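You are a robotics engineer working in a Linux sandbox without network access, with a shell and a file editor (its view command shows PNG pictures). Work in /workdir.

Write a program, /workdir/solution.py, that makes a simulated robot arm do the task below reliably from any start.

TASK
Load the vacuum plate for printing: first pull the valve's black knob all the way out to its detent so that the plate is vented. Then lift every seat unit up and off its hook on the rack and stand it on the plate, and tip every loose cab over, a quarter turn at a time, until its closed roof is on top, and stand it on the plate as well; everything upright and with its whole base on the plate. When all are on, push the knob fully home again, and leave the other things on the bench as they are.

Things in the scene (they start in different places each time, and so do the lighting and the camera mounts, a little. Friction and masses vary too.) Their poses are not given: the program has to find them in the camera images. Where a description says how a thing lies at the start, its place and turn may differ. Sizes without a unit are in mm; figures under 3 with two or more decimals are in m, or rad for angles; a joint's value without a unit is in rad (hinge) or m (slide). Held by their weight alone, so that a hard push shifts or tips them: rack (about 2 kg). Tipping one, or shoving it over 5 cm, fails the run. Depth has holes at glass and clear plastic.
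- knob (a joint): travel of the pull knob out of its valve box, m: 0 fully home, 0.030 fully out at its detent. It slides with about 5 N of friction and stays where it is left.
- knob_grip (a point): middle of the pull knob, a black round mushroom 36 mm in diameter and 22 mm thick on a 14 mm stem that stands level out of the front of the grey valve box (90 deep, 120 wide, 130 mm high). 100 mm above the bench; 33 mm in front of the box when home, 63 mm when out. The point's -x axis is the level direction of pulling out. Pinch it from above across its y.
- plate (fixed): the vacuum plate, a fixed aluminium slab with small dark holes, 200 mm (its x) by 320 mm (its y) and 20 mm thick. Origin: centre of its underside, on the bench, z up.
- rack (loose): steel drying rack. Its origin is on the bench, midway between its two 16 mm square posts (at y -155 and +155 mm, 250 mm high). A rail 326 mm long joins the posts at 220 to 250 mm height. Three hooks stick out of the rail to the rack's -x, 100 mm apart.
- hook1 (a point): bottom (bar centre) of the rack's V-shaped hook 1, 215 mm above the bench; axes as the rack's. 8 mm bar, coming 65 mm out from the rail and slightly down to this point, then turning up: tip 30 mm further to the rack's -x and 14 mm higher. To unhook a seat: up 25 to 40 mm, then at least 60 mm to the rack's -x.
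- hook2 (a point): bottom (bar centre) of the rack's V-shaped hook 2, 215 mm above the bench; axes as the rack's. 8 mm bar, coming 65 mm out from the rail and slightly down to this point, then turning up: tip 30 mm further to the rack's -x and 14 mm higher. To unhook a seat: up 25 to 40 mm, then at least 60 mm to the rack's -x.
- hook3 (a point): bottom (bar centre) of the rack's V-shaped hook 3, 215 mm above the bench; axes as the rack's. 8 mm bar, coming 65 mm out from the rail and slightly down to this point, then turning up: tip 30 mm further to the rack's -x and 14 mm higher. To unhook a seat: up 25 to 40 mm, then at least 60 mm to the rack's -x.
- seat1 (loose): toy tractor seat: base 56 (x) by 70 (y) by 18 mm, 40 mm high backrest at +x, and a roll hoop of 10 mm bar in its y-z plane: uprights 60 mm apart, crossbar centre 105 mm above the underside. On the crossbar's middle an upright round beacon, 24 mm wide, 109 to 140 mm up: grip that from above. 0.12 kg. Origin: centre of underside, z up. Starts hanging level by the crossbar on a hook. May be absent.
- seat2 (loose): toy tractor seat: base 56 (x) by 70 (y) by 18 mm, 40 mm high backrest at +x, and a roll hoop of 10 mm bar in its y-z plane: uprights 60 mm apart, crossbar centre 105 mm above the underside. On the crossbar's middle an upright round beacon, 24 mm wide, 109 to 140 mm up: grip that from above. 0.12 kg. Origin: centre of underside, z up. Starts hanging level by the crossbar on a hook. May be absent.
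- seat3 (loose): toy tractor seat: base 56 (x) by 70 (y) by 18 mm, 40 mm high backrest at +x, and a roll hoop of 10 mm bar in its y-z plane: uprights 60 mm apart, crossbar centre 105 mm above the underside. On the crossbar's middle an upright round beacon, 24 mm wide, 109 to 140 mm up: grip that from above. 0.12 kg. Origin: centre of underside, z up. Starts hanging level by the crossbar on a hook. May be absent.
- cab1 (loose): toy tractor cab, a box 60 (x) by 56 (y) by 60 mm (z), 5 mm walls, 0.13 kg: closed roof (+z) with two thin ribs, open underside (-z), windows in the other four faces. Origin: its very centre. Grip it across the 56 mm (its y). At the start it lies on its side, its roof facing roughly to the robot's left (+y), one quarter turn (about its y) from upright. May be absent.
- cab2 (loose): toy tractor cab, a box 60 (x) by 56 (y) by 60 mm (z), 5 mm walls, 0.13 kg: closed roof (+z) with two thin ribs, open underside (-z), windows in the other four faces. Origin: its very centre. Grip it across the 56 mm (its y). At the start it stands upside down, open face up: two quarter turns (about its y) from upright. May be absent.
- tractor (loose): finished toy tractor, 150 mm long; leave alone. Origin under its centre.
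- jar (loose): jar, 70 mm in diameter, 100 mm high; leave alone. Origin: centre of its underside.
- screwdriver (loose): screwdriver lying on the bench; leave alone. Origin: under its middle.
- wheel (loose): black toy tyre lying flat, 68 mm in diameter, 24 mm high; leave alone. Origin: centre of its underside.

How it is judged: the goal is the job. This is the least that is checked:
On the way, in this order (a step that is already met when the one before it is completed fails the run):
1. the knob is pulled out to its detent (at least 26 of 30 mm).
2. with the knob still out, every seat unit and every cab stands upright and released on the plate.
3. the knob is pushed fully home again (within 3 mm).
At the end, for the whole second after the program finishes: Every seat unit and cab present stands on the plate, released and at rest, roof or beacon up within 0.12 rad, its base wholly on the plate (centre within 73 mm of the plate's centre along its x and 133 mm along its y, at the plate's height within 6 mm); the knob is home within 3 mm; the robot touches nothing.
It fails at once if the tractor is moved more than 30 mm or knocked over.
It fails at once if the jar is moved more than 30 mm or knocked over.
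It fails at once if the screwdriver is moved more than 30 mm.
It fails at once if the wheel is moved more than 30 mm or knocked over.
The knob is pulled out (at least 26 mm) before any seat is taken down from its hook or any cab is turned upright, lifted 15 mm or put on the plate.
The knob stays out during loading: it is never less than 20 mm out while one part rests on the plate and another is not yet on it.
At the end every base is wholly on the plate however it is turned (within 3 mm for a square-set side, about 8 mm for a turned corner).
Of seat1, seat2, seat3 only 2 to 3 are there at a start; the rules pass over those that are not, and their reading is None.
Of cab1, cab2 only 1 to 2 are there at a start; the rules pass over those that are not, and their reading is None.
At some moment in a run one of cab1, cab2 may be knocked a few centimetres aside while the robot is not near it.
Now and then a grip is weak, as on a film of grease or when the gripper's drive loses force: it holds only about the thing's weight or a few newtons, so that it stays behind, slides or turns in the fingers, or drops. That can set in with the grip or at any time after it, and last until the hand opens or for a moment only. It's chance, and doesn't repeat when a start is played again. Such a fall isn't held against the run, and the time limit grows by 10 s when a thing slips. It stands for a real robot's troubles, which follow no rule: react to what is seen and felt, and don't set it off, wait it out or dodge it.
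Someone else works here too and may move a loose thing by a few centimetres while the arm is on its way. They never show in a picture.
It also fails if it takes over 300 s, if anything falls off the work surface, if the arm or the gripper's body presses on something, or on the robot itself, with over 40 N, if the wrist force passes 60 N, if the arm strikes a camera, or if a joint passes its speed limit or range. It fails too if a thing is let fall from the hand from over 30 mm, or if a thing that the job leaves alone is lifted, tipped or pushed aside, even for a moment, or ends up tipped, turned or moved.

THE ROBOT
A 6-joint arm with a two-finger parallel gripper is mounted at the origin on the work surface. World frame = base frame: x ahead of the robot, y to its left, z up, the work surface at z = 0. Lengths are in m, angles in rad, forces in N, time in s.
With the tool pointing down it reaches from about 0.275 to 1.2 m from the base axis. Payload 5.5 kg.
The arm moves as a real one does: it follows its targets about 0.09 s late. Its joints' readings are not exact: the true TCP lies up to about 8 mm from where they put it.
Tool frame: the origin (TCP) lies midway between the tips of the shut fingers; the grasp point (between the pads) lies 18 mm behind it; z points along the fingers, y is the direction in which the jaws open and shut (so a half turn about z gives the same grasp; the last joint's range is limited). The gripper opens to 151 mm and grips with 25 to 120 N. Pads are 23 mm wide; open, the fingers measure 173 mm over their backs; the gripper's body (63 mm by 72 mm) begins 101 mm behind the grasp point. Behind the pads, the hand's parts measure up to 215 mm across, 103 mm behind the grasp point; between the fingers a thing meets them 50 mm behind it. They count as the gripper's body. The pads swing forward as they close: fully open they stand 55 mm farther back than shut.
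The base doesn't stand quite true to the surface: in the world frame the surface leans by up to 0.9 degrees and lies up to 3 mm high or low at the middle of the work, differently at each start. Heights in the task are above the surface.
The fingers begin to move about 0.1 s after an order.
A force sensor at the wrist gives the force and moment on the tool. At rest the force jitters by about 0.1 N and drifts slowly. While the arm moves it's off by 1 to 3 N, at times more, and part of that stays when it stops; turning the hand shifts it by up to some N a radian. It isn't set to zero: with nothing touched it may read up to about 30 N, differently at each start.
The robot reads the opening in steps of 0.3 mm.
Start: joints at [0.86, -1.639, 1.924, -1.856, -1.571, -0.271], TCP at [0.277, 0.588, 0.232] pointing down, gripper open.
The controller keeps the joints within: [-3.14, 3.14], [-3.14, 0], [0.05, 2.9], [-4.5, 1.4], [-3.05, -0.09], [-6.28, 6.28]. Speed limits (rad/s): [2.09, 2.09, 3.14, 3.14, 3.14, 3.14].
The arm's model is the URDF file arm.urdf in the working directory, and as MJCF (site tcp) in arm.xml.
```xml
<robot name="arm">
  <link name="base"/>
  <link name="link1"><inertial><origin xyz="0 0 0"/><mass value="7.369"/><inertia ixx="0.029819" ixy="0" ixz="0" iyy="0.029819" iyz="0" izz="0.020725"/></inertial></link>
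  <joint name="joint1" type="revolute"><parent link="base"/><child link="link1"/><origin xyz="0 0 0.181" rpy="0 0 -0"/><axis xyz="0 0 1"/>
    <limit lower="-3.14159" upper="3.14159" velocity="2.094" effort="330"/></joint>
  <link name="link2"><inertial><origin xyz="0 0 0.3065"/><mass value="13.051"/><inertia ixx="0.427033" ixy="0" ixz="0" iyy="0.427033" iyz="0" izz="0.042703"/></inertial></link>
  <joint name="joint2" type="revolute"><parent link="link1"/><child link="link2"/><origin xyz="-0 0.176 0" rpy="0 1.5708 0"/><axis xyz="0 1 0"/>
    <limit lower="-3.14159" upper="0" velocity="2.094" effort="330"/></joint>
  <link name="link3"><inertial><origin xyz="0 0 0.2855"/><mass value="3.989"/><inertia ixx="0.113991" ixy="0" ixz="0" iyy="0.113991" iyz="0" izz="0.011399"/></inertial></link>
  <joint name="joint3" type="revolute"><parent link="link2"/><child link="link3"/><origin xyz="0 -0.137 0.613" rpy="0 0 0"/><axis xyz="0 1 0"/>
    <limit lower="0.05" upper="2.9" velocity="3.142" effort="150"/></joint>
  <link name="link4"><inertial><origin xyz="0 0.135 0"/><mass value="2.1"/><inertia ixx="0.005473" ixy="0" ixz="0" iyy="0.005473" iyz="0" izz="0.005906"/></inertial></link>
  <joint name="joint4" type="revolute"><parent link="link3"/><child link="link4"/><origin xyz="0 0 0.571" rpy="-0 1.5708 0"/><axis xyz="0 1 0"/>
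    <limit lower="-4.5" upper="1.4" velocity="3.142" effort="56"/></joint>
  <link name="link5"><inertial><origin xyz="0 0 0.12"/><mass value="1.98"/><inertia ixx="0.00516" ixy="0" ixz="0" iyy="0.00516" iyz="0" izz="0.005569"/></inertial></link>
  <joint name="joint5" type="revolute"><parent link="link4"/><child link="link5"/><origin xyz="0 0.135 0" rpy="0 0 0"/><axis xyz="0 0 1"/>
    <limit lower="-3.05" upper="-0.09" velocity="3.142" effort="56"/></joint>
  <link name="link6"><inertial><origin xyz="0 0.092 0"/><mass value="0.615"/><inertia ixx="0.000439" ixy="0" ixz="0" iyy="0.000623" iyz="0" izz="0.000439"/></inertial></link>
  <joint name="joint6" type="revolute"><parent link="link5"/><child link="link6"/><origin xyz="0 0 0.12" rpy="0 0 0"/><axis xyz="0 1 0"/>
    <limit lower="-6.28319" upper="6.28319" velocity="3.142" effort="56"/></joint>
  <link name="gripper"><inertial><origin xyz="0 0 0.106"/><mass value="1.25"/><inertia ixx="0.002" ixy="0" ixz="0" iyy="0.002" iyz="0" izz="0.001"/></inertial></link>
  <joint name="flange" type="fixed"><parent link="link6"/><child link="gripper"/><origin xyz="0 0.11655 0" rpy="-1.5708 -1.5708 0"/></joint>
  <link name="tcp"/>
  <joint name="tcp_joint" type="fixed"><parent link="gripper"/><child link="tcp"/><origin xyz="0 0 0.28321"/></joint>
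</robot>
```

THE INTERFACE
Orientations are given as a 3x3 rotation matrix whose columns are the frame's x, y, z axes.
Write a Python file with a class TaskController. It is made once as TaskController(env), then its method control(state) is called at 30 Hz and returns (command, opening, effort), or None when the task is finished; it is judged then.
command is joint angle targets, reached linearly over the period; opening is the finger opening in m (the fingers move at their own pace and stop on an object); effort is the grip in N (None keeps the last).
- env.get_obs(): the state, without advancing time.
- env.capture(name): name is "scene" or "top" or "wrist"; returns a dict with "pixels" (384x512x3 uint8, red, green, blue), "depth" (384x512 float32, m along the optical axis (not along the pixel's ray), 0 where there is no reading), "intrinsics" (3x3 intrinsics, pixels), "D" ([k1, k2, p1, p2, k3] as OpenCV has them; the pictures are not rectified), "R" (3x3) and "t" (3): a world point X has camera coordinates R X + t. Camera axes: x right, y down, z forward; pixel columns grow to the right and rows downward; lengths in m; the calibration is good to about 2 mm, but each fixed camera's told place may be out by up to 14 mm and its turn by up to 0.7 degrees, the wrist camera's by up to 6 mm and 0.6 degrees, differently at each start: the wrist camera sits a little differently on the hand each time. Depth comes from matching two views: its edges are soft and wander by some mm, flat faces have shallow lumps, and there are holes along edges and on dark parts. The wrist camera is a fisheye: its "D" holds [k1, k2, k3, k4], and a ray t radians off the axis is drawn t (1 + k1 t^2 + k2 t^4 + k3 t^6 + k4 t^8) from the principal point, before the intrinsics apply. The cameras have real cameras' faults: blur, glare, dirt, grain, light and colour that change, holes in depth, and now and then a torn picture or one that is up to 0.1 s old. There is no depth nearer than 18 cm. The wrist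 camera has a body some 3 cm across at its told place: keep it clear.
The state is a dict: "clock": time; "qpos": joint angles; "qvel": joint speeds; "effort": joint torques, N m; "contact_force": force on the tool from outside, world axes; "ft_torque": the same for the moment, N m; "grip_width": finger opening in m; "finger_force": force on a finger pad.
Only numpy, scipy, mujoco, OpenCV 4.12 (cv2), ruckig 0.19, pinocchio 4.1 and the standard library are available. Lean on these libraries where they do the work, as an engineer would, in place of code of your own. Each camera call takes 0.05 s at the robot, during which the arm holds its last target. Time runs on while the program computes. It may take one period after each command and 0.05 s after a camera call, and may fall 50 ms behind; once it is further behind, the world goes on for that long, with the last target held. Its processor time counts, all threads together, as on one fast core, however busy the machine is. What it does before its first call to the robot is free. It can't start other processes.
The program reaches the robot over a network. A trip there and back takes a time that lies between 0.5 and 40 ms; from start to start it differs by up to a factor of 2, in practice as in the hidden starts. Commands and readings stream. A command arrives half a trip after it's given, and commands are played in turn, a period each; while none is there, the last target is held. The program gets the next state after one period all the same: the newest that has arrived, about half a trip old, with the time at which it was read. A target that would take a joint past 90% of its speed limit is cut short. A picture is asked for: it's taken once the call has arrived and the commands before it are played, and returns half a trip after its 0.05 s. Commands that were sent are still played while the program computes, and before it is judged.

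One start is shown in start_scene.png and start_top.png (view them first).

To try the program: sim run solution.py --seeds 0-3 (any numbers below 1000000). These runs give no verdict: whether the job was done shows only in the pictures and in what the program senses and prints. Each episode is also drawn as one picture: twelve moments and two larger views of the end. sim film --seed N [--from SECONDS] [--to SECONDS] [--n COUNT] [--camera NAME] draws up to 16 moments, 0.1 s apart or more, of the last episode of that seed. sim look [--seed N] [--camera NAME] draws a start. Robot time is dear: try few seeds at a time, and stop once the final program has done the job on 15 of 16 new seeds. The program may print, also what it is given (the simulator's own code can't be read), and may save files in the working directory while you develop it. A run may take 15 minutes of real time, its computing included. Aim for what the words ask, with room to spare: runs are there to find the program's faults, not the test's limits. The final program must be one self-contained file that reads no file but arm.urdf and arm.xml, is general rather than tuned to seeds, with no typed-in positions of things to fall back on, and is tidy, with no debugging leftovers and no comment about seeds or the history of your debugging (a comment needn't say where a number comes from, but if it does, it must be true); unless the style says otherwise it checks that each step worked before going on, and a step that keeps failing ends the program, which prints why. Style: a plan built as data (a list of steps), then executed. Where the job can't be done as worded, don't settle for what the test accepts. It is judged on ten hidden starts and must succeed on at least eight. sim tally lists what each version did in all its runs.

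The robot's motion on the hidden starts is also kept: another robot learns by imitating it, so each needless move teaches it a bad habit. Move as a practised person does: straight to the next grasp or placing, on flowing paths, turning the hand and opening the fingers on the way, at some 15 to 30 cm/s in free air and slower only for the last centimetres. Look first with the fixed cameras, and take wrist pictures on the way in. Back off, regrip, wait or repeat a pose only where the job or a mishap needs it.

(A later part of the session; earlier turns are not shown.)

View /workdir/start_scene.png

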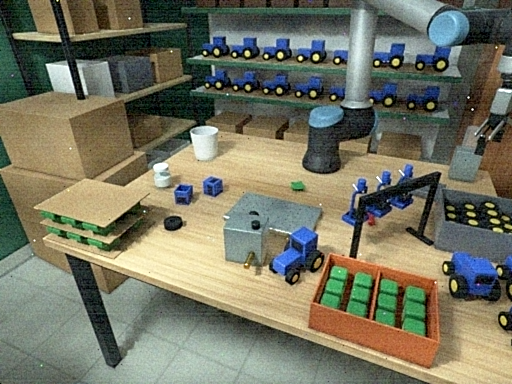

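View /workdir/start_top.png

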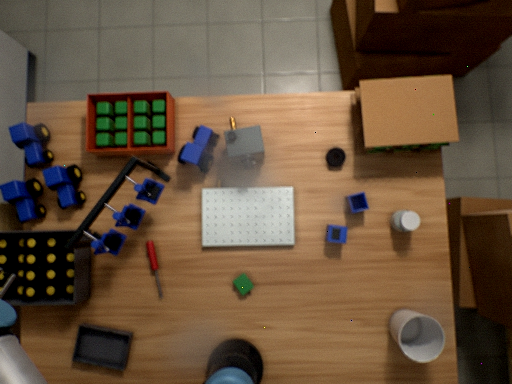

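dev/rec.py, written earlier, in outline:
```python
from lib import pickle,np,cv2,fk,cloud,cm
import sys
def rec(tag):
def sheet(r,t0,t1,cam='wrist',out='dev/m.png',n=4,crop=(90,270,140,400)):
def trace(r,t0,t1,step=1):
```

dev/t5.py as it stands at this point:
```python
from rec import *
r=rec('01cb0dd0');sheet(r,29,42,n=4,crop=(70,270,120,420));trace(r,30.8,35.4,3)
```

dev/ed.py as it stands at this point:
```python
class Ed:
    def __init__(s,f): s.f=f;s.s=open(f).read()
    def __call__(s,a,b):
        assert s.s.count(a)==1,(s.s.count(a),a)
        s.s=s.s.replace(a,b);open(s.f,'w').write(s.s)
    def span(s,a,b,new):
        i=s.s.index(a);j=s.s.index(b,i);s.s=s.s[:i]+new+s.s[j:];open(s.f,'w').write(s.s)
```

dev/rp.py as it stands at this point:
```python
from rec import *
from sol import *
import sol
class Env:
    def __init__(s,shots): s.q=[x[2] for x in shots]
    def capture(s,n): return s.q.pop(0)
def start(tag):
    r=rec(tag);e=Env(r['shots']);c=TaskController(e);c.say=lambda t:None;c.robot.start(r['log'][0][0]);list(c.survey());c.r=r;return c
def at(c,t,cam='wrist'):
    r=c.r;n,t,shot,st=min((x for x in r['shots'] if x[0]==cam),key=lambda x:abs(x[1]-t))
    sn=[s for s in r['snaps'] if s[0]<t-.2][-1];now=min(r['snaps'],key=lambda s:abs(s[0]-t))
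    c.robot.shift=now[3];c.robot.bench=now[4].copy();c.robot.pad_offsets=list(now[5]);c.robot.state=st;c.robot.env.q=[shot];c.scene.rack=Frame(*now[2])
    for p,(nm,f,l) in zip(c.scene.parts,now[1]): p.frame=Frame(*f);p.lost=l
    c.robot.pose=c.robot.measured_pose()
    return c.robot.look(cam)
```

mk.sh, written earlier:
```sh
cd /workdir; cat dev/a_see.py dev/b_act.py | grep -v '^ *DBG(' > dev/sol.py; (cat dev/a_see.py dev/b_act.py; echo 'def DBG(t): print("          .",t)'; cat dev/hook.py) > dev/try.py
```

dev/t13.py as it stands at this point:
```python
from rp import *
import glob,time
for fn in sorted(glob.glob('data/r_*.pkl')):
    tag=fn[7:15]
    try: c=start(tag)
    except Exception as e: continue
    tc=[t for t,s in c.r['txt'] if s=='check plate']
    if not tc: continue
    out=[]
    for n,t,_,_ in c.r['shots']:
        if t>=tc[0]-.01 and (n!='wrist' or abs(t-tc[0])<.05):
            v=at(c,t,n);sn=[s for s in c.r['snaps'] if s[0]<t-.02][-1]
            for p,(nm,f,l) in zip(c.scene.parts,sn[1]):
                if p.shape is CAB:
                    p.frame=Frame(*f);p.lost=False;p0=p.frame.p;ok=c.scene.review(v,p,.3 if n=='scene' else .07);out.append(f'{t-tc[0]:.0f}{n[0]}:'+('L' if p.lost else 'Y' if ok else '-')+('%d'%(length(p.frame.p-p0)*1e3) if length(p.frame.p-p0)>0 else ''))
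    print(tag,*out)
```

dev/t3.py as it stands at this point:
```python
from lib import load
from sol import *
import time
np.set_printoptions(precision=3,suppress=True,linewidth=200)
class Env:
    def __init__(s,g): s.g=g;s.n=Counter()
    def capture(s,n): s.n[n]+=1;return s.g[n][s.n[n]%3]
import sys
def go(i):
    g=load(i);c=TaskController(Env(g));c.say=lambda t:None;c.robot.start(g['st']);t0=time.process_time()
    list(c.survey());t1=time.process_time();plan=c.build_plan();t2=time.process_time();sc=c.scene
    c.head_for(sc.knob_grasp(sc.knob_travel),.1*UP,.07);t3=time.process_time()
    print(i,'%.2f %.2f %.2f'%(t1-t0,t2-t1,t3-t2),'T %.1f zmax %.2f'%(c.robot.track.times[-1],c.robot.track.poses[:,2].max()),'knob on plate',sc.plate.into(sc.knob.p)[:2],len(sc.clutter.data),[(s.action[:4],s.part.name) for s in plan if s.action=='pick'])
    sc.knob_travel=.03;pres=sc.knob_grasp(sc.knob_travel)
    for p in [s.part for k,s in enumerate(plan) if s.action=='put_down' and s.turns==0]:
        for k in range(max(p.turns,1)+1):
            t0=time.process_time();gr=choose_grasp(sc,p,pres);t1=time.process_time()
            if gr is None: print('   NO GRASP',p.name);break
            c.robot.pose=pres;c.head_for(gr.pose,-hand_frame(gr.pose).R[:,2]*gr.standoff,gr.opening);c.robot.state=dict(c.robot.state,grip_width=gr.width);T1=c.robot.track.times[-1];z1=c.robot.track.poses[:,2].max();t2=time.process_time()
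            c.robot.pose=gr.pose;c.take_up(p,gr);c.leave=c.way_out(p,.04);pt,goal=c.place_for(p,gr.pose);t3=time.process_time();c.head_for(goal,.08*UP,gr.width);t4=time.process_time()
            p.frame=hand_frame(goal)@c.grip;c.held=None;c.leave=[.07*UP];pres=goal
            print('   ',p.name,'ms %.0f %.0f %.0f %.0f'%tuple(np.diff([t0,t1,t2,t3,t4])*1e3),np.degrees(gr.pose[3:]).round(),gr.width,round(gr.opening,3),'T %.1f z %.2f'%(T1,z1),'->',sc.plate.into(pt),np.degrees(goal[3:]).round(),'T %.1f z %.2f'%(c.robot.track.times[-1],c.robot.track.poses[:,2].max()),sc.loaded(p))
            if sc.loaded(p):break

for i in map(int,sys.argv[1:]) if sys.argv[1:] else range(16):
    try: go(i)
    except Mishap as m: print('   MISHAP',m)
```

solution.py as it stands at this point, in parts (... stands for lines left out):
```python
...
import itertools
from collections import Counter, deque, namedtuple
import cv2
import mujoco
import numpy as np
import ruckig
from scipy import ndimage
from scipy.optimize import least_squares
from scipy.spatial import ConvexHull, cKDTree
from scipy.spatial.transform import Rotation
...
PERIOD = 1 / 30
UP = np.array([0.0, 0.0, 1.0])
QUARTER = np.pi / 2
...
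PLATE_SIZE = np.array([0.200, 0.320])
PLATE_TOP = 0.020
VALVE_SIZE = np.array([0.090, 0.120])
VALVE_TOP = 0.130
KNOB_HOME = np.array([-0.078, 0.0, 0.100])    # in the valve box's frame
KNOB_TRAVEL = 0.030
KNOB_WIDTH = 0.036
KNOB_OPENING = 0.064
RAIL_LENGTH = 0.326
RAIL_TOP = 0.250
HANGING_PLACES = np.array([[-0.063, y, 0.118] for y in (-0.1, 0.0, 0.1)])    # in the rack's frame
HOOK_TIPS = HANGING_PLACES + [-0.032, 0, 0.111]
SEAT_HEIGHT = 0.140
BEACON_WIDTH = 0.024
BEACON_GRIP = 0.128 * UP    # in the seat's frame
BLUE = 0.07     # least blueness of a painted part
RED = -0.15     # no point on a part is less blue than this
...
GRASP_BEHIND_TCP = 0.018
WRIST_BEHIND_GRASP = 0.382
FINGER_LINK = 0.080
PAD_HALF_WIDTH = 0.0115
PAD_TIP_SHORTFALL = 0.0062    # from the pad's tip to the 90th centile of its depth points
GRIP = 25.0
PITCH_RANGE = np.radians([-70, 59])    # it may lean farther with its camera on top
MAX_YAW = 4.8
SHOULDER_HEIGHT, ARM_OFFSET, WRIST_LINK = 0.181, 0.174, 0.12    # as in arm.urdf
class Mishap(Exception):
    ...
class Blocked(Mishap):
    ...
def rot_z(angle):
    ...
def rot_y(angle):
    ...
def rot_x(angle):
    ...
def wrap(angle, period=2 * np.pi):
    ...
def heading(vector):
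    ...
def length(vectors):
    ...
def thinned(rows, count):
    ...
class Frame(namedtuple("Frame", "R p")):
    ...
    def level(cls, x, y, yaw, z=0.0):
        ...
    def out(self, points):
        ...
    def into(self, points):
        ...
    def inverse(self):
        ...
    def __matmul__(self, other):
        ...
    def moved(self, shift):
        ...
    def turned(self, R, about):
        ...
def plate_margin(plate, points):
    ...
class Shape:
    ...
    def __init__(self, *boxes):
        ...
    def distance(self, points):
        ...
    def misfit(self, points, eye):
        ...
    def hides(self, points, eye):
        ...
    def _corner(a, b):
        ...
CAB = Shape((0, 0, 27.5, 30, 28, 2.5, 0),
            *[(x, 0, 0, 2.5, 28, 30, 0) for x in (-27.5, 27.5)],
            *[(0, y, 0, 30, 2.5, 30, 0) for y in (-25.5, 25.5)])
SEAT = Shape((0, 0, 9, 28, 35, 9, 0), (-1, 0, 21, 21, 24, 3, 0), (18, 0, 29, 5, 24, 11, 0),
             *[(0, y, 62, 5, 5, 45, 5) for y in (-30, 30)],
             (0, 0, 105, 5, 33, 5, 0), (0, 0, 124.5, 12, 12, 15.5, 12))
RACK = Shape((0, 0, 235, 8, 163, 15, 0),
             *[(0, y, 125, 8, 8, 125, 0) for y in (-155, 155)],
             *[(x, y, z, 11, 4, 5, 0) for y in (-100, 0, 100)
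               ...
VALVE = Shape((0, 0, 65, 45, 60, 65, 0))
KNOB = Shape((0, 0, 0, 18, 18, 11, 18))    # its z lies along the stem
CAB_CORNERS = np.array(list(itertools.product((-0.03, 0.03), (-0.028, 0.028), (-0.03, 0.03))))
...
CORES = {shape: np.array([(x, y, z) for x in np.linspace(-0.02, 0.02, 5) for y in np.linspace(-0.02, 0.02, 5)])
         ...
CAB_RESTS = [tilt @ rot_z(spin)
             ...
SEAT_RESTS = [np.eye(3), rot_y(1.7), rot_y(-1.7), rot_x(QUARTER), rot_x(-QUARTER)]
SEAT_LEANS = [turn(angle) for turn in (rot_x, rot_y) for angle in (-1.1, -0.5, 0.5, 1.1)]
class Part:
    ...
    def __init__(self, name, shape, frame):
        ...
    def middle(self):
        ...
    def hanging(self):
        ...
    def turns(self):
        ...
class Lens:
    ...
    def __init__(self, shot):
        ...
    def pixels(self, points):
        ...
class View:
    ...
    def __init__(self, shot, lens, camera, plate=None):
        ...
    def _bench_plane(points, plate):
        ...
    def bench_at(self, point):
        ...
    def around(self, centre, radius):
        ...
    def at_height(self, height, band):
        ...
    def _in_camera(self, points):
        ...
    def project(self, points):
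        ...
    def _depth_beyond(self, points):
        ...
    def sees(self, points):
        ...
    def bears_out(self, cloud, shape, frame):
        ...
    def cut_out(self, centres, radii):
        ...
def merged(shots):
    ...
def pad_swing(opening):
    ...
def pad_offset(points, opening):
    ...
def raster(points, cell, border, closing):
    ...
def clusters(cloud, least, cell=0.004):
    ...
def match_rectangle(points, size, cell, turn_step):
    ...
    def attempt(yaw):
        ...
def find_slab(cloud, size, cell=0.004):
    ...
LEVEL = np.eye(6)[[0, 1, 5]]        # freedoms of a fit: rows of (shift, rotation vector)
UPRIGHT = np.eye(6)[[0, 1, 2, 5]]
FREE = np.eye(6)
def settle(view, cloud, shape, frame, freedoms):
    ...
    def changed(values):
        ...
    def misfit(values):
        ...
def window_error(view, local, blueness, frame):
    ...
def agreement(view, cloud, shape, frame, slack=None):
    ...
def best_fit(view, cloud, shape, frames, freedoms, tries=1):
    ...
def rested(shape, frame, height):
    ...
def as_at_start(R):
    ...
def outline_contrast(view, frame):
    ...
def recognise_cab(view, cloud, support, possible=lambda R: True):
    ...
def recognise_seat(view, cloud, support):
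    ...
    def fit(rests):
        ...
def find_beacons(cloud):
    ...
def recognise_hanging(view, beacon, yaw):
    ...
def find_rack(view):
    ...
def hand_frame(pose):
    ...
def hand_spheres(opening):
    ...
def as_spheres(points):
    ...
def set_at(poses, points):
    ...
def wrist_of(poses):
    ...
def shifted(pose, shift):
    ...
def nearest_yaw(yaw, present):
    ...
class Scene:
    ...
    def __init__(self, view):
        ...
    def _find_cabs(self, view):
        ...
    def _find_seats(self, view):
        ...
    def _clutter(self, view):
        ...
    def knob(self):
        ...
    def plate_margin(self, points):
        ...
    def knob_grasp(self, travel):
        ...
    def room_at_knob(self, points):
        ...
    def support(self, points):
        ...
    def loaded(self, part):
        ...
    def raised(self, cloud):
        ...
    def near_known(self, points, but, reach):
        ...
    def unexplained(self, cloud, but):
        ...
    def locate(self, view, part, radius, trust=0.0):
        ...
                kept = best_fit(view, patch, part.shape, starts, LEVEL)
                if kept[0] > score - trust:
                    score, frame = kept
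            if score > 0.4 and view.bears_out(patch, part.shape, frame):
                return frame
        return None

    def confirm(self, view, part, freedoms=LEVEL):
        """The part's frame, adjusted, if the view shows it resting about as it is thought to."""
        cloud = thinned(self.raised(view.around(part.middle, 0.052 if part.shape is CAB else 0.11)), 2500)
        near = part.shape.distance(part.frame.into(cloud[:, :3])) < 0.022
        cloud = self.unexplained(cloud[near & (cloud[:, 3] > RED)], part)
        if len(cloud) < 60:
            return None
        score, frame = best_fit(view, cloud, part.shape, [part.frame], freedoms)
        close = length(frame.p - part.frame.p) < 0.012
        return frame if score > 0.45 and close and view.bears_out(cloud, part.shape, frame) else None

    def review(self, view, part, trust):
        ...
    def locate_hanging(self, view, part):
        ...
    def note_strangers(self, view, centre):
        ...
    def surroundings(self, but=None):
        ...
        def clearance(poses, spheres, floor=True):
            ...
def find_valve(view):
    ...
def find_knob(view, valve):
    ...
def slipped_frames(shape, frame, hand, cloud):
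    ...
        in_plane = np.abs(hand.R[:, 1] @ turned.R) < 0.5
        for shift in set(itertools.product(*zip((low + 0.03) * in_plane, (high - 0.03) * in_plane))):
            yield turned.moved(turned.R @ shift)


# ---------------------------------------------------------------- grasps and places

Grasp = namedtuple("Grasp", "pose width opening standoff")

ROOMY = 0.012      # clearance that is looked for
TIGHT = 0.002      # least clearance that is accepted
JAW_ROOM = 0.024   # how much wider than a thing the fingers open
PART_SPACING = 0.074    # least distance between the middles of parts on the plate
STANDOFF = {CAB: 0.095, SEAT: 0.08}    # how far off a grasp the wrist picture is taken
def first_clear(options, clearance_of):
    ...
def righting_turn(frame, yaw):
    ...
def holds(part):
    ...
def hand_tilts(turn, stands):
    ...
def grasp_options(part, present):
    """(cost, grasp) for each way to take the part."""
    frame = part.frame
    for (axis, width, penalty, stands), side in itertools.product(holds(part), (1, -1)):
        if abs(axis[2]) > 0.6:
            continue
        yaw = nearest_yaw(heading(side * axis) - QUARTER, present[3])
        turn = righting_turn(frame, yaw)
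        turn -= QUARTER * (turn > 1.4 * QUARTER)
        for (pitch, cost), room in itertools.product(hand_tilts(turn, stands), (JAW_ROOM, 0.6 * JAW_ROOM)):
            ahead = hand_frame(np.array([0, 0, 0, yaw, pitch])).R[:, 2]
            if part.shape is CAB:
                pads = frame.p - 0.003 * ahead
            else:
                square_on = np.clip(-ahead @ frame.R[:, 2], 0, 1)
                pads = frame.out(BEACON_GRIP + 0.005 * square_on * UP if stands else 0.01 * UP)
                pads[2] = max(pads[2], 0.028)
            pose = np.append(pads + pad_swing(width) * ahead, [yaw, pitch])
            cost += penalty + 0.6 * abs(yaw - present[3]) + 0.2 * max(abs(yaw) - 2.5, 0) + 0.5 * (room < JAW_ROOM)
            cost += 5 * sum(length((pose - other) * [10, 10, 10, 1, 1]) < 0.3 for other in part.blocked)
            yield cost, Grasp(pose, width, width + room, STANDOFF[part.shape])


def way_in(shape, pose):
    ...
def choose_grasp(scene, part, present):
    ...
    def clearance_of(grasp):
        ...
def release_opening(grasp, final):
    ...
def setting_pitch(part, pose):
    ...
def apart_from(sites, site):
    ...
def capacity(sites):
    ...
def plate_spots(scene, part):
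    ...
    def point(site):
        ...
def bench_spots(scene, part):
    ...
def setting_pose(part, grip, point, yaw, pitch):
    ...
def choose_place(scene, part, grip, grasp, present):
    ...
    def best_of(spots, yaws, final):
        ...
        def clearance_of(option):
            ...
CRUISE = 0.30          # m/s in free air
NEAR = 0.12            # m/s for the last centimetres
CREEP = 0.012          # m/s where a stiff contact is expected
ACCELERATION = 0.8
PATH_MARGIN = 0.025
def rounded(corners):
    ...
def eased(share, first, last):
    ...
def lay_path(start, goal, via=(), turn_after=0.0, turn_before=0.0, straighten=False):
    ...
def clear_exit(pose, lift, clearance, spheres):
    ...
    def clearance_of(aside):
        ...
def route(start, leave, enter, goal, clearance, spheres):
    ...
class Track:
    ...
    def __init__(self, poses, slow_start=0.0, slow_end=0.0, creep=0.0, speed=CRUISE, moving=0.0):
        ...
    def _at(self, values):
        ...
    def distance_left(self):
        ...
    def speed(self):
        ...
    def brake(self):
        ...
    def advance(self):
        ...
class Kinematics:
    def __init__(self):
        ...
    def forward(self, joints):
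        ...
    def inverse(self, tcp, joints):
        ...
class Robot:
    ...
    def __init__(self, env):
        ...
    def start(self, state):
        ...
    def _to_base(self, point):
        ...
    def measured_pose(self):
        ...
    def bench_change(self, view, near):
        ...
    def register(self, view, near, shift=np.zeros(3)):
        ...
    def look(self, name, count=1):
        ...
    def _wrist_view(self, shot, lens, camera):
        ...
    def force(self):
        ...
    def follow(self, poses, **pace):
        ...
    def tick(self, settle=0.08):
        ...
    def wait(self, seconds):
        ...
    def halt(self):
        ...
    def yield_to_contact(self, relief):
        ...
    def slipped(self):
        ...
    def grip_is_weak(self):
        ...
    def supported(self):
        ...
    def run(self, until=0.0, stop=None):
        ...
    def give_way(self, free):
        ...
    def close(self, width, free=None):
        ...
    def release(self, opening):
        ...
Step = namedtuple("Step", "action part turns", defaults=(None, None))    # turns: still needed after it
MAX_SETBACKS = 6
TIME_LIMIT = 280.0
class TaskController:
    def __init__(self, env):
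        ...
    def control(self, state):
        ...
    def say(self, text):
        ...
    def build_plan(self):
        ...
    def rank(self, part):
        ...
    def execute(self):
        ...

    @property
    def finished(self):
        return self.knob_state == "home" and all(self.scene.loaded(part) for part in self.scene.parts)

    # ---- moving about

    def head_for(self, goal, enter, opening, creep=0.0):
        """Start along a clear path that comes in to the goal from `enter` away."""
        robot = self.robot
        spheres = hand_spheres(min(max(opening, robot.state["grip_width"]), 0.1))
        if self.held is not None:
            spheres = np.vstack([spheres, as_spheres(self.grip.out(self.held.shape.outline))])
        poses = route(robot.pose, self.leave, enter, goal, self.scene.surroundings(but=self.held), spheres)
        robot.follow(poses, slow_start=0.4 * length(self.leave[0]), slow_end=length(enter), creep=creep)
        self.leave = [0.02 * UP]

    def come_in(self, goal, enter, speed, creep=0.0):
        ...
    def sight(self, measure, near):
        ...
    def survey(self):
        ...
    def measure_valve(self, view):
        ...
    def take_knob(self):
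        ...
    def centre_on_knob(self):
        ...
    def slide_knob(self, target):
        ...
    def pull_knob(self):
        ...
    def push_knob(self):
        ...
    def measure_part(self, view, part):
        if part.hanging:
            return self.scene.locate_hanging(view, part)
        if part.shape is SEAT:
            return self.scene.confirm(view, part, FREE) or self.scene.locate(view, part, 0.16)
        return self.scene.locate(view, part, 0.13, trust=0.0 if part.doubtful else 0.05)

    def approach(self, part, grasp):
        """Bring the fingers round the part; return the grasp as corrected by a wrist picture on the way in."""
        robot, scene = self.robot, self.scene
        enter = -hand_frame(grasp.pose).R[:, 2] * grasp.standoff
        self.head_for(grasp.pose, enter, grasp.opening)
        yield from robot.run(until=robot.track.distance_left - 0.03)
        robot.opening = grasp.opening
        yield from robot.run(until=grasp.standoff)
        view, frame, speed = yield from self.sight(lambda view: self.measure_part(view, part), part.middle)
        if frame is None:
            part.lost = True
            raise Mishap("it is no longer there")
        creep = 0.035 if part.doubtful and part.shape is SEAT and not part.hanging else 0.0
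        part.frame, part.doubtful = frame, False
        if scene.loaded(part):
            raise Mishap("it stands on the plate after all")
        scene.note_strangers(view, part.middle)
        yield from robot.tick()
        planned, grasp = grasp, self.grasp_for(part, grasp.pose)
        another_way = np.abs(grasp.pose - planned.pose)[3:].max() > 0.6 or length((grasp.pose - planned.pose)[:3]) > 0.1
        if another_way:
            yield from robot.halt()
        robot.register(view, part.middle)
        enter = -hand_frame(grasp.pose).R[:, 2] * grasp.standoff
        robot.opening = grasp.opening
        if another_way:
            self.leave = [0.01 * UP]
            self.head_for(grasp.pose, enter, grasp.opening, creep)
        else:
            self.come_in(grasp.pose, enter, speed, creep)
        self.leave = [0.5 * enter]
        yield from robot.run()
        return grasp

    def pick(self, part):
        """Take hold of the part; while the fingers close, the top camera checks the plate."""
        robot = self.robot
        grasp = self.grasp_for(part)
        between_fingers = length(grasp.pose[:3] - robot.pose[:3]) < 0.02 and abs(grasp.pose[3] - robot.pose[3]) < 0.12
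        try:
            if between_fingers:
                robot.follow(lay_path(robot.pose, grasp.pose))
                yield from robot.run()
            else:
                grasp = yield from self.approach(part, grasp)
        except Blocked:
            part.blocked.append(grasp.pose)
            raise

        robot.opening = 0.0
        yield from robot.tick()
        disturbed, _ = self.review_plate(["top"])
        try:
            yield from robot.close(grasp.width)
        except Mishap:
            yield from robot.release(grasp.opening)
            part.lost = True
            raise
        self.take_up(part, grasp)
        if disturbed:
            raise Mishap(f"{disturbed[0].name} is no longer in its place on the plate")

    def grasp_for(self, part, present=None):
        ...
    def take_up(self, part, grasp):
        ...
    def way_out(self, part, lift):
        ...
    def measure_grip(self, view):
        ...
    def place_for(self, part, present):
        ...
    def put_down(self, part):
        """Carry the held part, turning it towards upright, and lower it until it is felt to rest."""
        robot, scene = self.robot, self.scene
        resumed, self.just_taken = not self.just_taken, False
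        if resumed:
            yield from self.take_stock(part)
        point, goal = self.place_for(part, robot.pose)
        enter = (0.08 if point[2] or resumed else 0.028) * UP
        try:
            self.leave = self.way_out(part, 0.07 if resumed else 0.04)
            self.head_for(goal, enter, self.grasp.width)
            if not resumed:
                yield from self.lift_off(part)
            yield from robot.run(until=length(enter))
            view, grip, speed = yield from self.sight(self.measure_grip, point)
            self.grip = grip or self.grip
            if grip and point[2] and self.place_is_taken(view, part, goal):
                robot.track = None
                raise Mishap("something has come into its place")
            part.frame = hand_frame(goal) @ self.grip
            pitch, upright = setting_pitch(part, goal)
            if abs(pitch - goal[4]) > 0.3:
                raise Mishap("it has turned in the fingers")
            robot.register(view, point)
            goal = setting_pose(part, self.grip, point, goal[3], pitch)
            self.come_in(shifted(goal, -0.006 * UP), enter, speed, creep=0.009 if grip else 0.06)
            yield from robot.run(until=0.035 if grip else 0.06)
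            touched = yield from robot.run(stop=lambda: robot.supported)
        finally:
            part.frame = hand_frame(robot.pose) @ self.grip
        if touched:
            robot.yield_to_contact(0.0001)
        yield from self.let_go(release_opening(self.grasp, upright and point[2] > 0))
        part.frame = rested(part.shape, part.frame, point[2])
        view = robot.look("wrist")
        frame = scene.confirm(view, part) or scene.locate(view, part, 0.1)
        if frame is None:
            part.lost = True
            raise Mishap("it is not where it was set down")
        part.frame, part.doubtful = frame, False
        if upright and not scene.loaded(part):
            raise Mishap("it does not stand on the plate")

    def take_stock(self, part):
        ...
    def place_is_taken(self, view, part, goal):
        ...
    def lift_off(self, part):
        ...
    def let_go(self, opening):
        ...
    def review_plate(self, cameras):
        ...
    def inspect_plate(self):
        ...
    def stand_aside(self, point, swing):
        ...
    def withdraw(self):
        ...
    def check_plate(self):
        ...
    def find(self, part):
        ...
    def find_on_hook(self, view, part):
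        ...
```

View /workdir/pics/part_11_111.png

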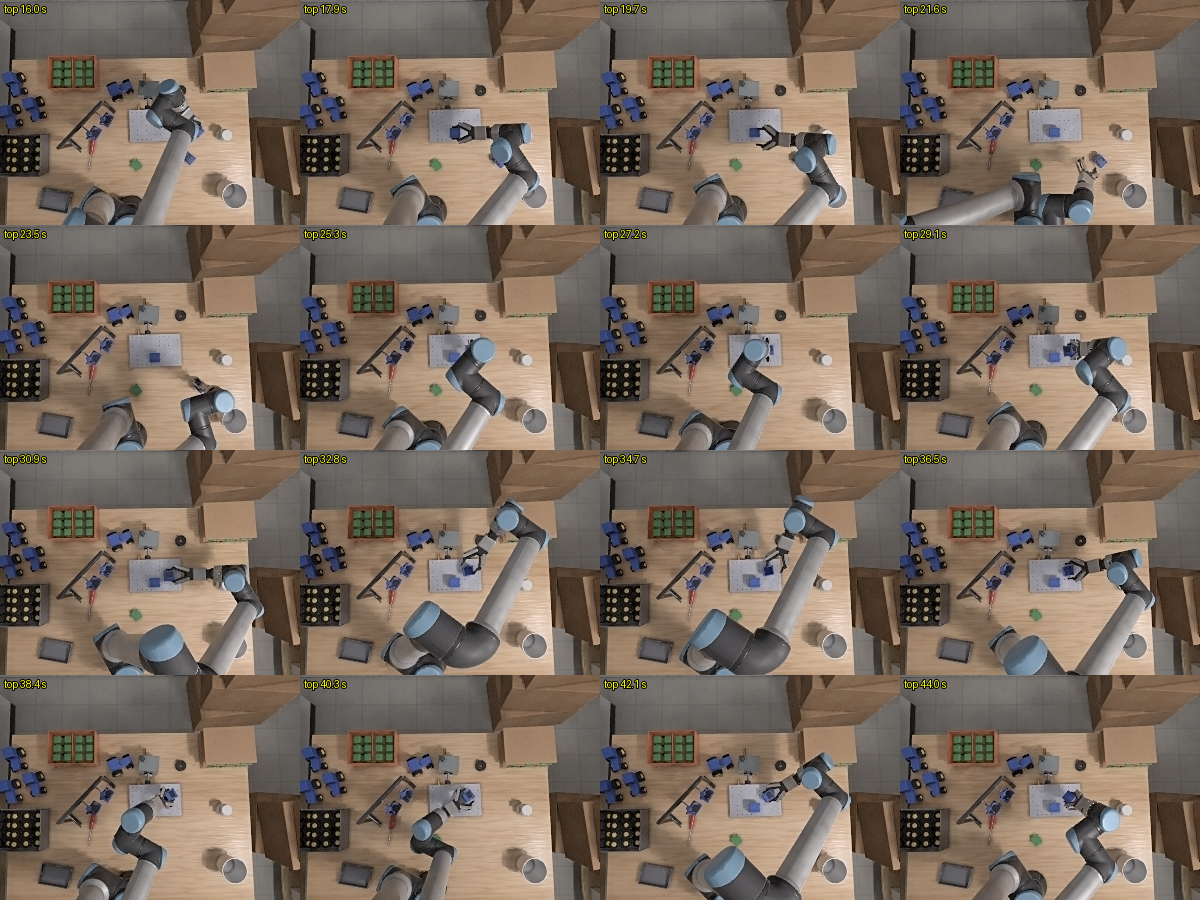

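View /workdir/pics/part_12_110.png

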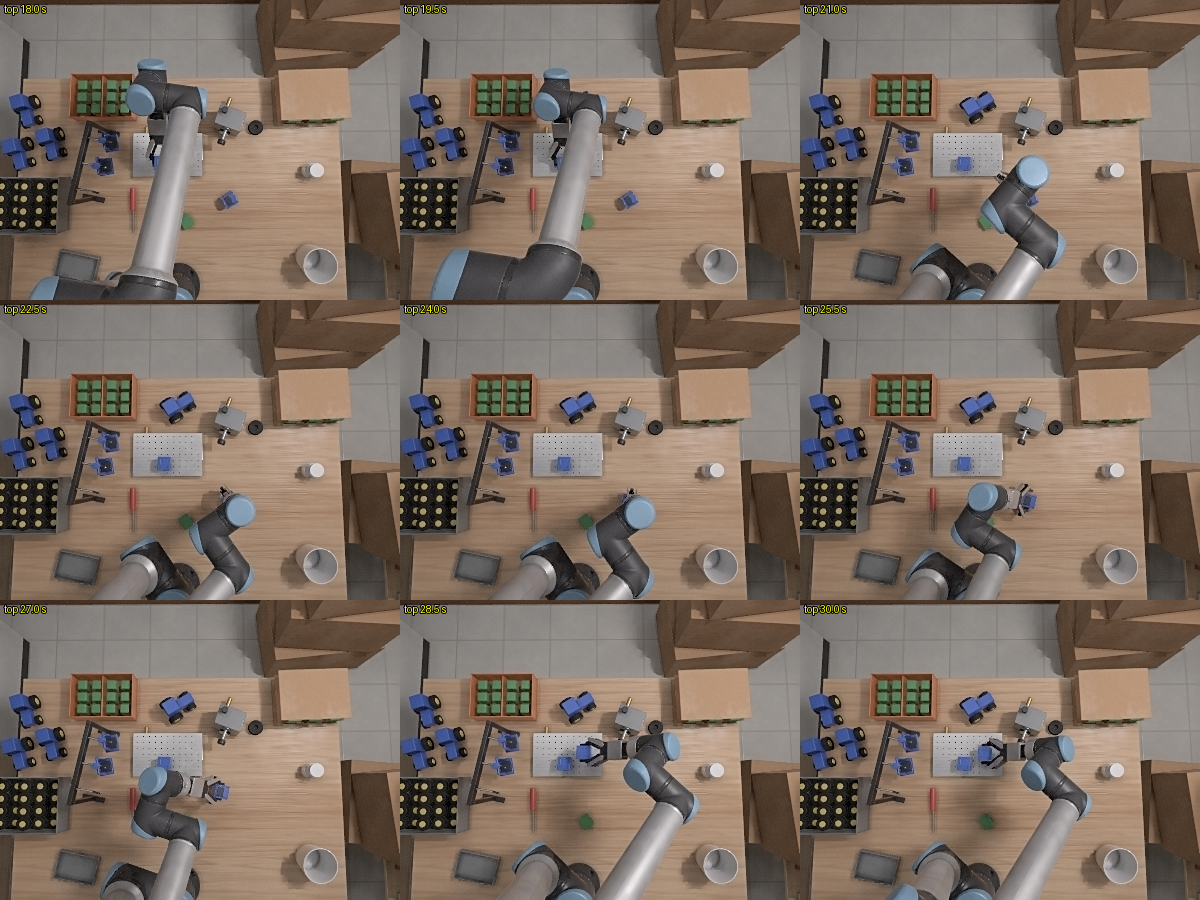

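```bash
cd /workdir; sim run dev/try.py --seeds 111 > dev/out.txt; grep -vE "bench|bears|review|touched|hanging|seat" dev/out.txt | cut -c1-150; cat > dev/t5.py <<'E'
from rec import *
import sys
r=rec(sys.argv[1]);sheet(r,19.5,42,n=5,crop=(110,270,160,380))
E
python3 dev/t5.py $(awk '/REC/{print $2}' dev/out.txt)
```

View /workdir/dev/m.png

```text
seed 111: ran (59.42 s, 0.31 s of it while the program computed)
  peaks (forces smoothed over 0.04 s; joint_speed as a share of its limit): {'wrist_N': 22.0, 'joint_speed': 0.61}; upsets: ['cab1 knocked at 16.9 s']
  printed:
       0.0 s  survey
              . survey cab [ 0.31 -0.36  0.05] n 255 h 0.060 b 0.30 S 0.48
              . survey cab [ 0.48 -0.43  0.04] n 184 h 0.050 b 0.52 S 0.54
       0.0 s  pull knob
              . knob closed, F [-2.2 -0.3  4.3]
       7.0 s  knob moved 28.9 mm, end stop felt, seen 28.3 mm out
       7.0 s  pick: cab 2
              . locate cab 2 0.85 n 1465 d [-0.003  0.001  0.   ] up [ 0.  0. -1.]
              . confirm cab 1 0.49 n 382 d [ 0.0002 -0.0002  0.    ]
      10.7 s  put down: cab 2
              . grip score 0.88 n 1992 dp [-0.0008  0.     -0.0002] ang [-0.5  0.5  0. ]
              . place [-0.036 -0.265  0.   ] [-138.   46.]
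              . confirm cab 2 0.89 n 2500 d [-0.0002 -0.0003  0.    ]
      13.4 s  pick: cab 2
              . confirm cab 1 0.35 n 226 d [-0.0024 -0.0011  0.    ]
              . locate cab 1 0.39 n 231 d [-0.018 -0.018  0.   ] up [ 0.  0. -1.]
      15.4 s  put down: cab 2
              . grip score 0.89 n 1997 dp [ 0.0021 -0.      0.0016] ang [-0.7 -0.   0. ]
              . place [-0.045  0.007  0.02 ] [-90.  46.]
              . confirm cab 2 0.84 n 2500 d [ 0.0008 -0.0004  0.    ]
      18.8 s  pick: cab 1
              . locate cab 1 0.64 n 950 d [-0.018 -0.066 -0.   ] up [0. 0. 1.]
              . confirm cab 2 0.60 n 359 d [-0.001  -0.0035  0.    ]
      23.6 s  put down: cab 1
              . grip score 0.73 n 1783 dp [-0.0002  0.     -0.0022] ang [-89.7  -0.6  -0.1]
              . place [-0.   -0.08  0.02] [-270.    0.]
              . confirm cab 1 0.73 n 2500 d [-0.0024  0.0002  0.    ]
      26.7 s  put down: cab 1: it now needs 1 more quarter turns, not 0
      26.7 s  pick: cab 1
              . confirm cab 2 0.34 n 140 d [-0.0073 -0.0066  0.    ]
              . locate cab 2 0.24 n 186 d [-0.008 -0.02   0.   ] up [ 0. -0.  1.]
      27.9 s  put down: cab 1
      29.3 s  put down: cab 1: the grip went weak
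      29.3 s  find: cab 1
              . locate cab 1 0.91 n 2953 d [-0.005  0.001 -0.001] up [1. 0. 0.]
      29.7 s  cab 1 is at [ 0.51  -0.248  0.05 ], 1 turns from upright
      29.7 s  pick: cab 1
              . locate cab 1 0.86 n 1628 d [ 0.001 -0.     0.   ] up [1. 0. 0.]
              . confirm cab 2 0.62 n 355 d [-0.     -0.0003  0.    ]
      33.2 s  put down: cab 1
              . grip score 0.88 n 1981 dp [-0.0009 -0.      0.0003] ang [-0.7  0.  -0. ]
              . place [-0.   -0.08  0.02] [-90.  46.]
              . confirm cab 1 0.80 n 2500 d [ 0.0005 -0.0005  0.    ]
              . confirm cab 1 0.59 n 395 d [ 0.0025 -0.0013  0.    ]
              . confirm cab 2 0.59 n 358 d [-0.001  -0.0032  0.    ]
              . grip score 0.85 n 1574 dp [ 0.0002 -0.      0.0001] ang [-0.   1.2 -1.1]
              . place [0.045 0.008 0.02 ] [-180.    1.]
              . confirm cab 1 0.56 n 377 d [ 0.0004 -0.0011  0.    ]
              . confirm cab 2 0.59 n 365 d [-0.0014 -0.0027  0.    ]
              . grip score 0.84 n 1618 dp [ 0.0009 -0.0002 -0.0001] ang [-1.4 -0.  -0.6]
              . place [-0.     0.095  0.02 ] [-90.   1.]
      50.1 s  check plate
              . confirm cab 1 0.59 n 368 d [ 0.0009 -0.001   0.    ]
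              . confirm cab 2 0.53 n 343 d [-0.0034 -0.0043  0.    ]
      50.1 s  push knob
              . confirm cab 1 0.58 n 325 d [ 0.0023 -0.0026  0.    ]
              . knob closed, F [-2.1  5.2  7.1]
      54.9 s  knob moved 30.3 mm, end stop felt, seen 0.3 mm out
      54.9 s  withdraw
              . confirm cab 1 0.57 n 389 d [ 0.001  -0.0005  0.    ]
              . confirm cab 2 0.62 n 376 d [-0.0001 -0.0017  0.    ]
      57.9 s  done
    WEAK [] maxcpu [(145, 50.1), (182, 27.5), (185, 15.1), (546, 0.0)]
    REC 01e47b12 [-0.0021  0.0012  0.0006] 11
seed 111 drawn, picture: /workdir/pics/film_99_111.png
1 run
```

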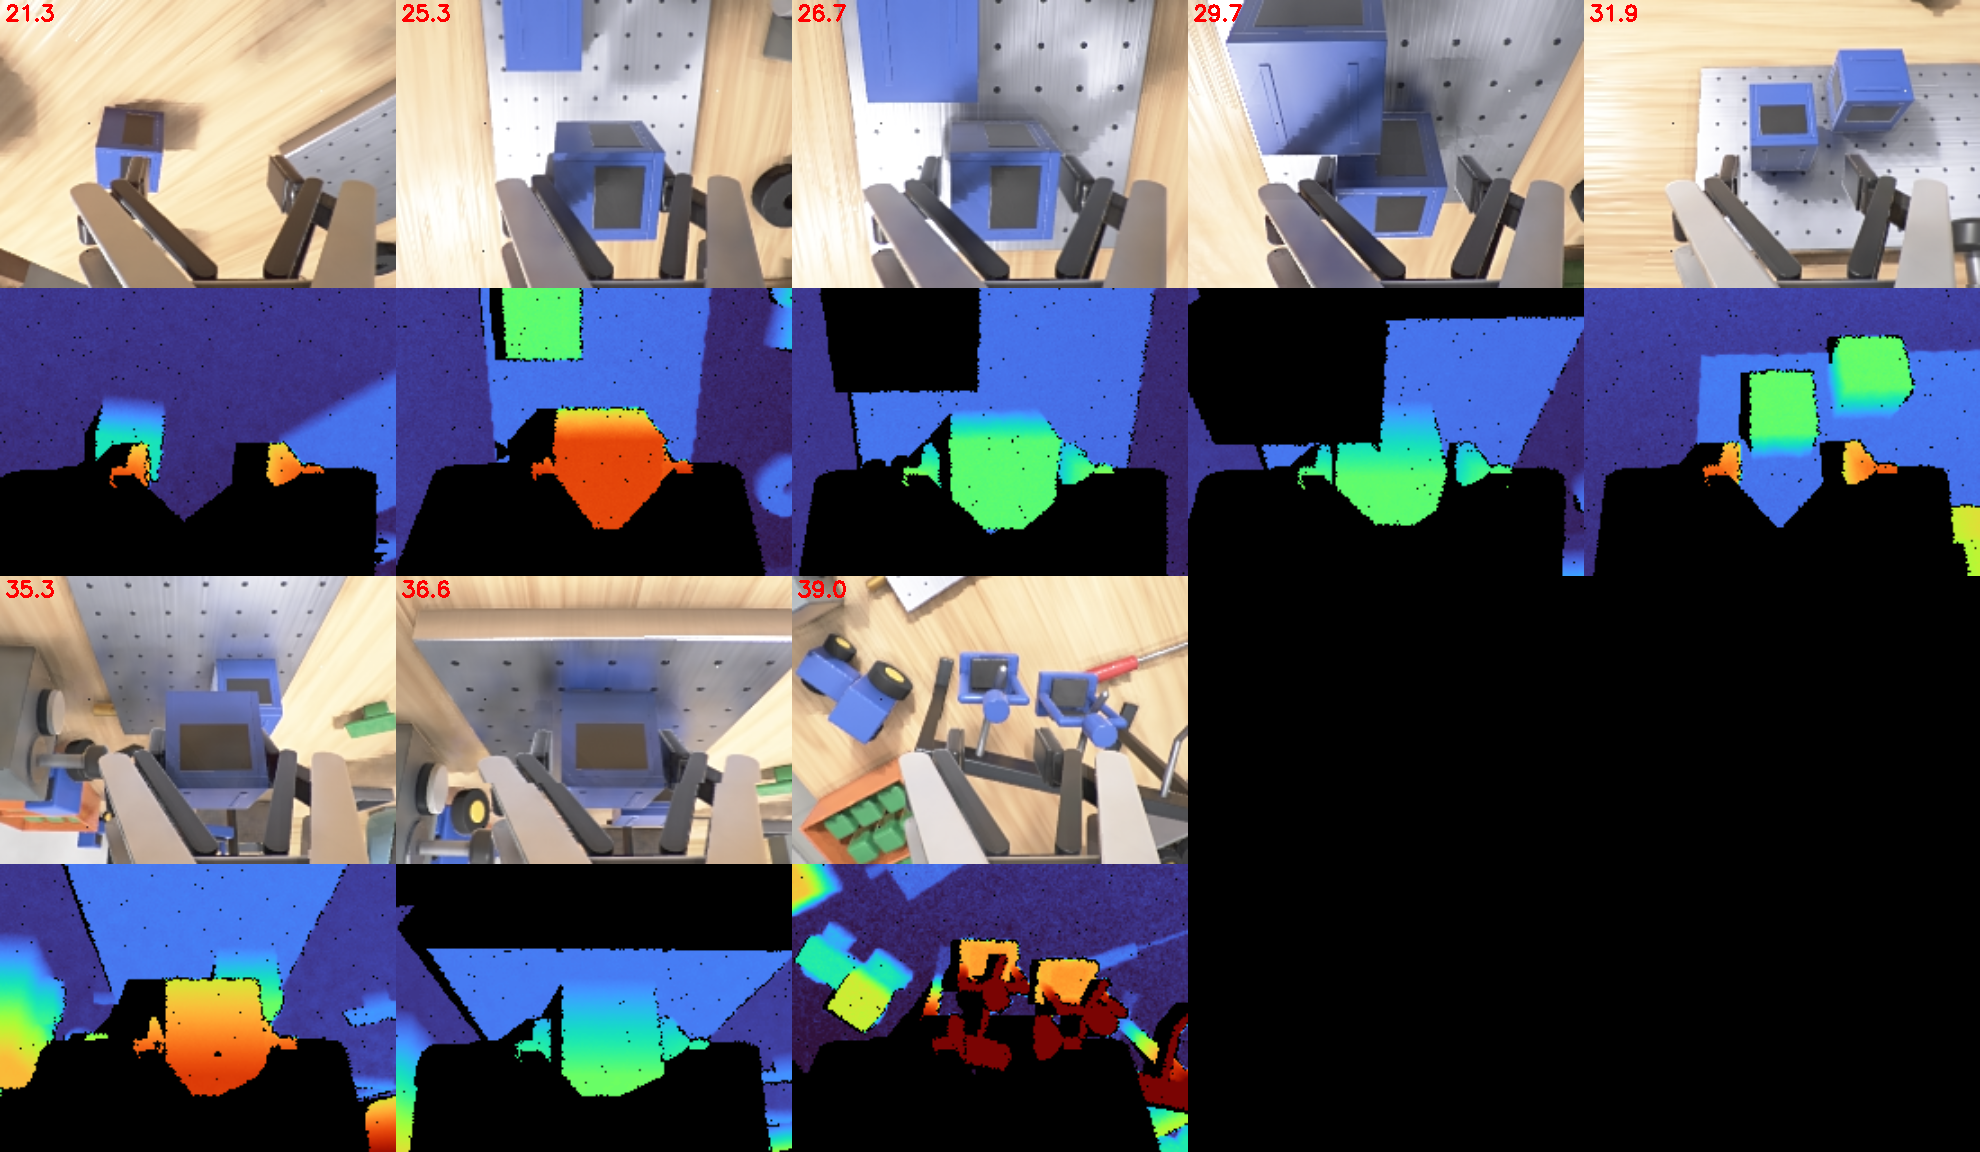

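```bash
cd /workdir/dev; cat > e.py <<'E'
from ed import *
R=Ed('b_act.py')
R.span("    def approach(self, part, grasp):","    def pick(self, part):",'''    def approach(self, part, grasp):
        """Bring the fingers round the part; return the grasp as corrected by a wrist picture on the way in.

        If the picture calls for quite another grasp, the hand comes in afresh and takes a better one.
        """
        robot, scene = self.robot, self.scene
        creep = 0.035 if part.doubtful and part.shape is SEAT and not part.hanging else 0.0
        for _ in range(4):
            self.head_for(grasp.pose, grasp.enter, grasp.opening)
            yield from robot.run(until=robot.track.distance_left - 0.03)
            robot.opening = grasp.opening
            yield from robot.run(until=length(grasp.enter))
            view, frame, speed = yield from self.sight(lambda view: self.measure_part(view, part), part.middle)
            if frame is None:
                part.lost = True
                raise Mishap("it is no longer there")
            part.frame, part.doubtful = frame, False
            if scene.loaded(part):
                raise Mishap("it stands on the plate after all")
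            scene.note_strangers(view, part.middle)
            yield from robot.tick()
            planned, grasp = grasp, self.grasp_for(part, grasp.pose)
            change = np.abs(grasp.pose - planned.pose)
            if length(change[:3]) < 0.05 and change[3:].max() < 0.6:
                robot.register(view, part.middle)
                robot.opening = grasp.opening
                self.come_in(grasp.pose, grasp.enter, speed, creep)
                self.leave = [0.5 * grasp.enter]
                yield from robot.run()
                return grasp
            yield from robot.halt()
        raise Mishap("the pictures of it do not agree")

''')
R("def head_for(self, goal, enter, opening, creep=0.0):","def head_for(self, goal, enter, opening):")
R("slow_end=length(enter), creep=creep)","slow_end=length(enter))")
R('"pose width opening standoff")','"pose width opening enter")    # enter: from the pose back to where the hand comes in')
R("width + room, STANDOFF[part.shape])","width + room, -STANDOFF[part.shape] * ahead)")
R("def confirm(self, view, part, freedoms=LEVEL):","def confirm(self, view, part, freedoms=LEVEL, least=0.45):")
R("score > 0.45 and close","score > least and close")
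R("frame = scene.confirm(view, part) or scene.locate(view, part, 0.1)","frame = scene.confirm(view, part, least=0.8) or scene.locate(view, part, 0.1, trust=0.05)")
E
python3 e.py; cd ..; sh dev/mk.sh; sed -i 's/-hand_frame(gr.pose).R\[:,2\]\*gr.standoff/gr.enter/' dev/t3.py dev/t12.py; cat > dev/t14.py <<'E'
from rp import *
import glob,time
np.set_printoptions(precision=2,suppress=True)
for fn in sorted(glob.glob('data/r_*.pkl')):
    tag=fn[7:15]
    try: c=start(tag)
    except Exception: continue
    tx=c.r['txt'];out=[]
    for (t,s),(t2,s2) in zip(tx,tx[1:]):
        if s.startswith('put down') and s.count(':')==1 and (s2.count(':')<2 or 'needs' in s2 or 'stand' in s2):
            v=at(c,t2);p=[p for p in c.scene.parts if p.name==s[10:]][0];f0=p.frame
            a=c.scene.confirm(v,p,least=.8);f=a or c.scene.locate(v,p,.1,trust=.05)
            out.append(p.name[0]+(':ok' if a else ':NONE' if f is None else f':loc{t2:.0f} z{f.R[:,2]@f0.R[:,2]:.2f} d{length(f.p-f0.p)*1e3:.0f}'))
    print(tag,*out)
E
python3 dev/t14.py
```

```text
00531921 c:ok c:ok c:ok s:ok s:ok s:ok
00591947 c:ok c:ok s:ok s:ok s:ok
00872bf5 c:ok c:ok s:loc33 z1.00 d0 s:ok
009cd75d c:ok s:ok s:ok
00a7d519 c:ok c:ok s:ok c:ok s:ok s:ok
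014cb7d2 c:ok c:ok c:ok s:ok s:ok s:ok
01562bcf c:ok c:ok c:loc34 z1.00 d1 c:ok c:ok s:ok s:ok
01b65dbb c:ok c:ok c:ok s:ok s:ok
01cb0dd0 c:ok s:ok s:ok
01e47b12 c:ok c:ok c:loc27 z0.00 d2 c:ok s:ok s:ok
01fe1d58 c:ok c:ok s:ok
020a1884 c:ok s:ok s:ok s:ok c:ok
0353fba9 c:ok c:ok s:ok s:ok s:ok
036c68e4 c:ok c:ok s:ok s:ok s:ok
04261972 c:ok c:ok c:ok s:ok s:ok c:ok s:ok
```

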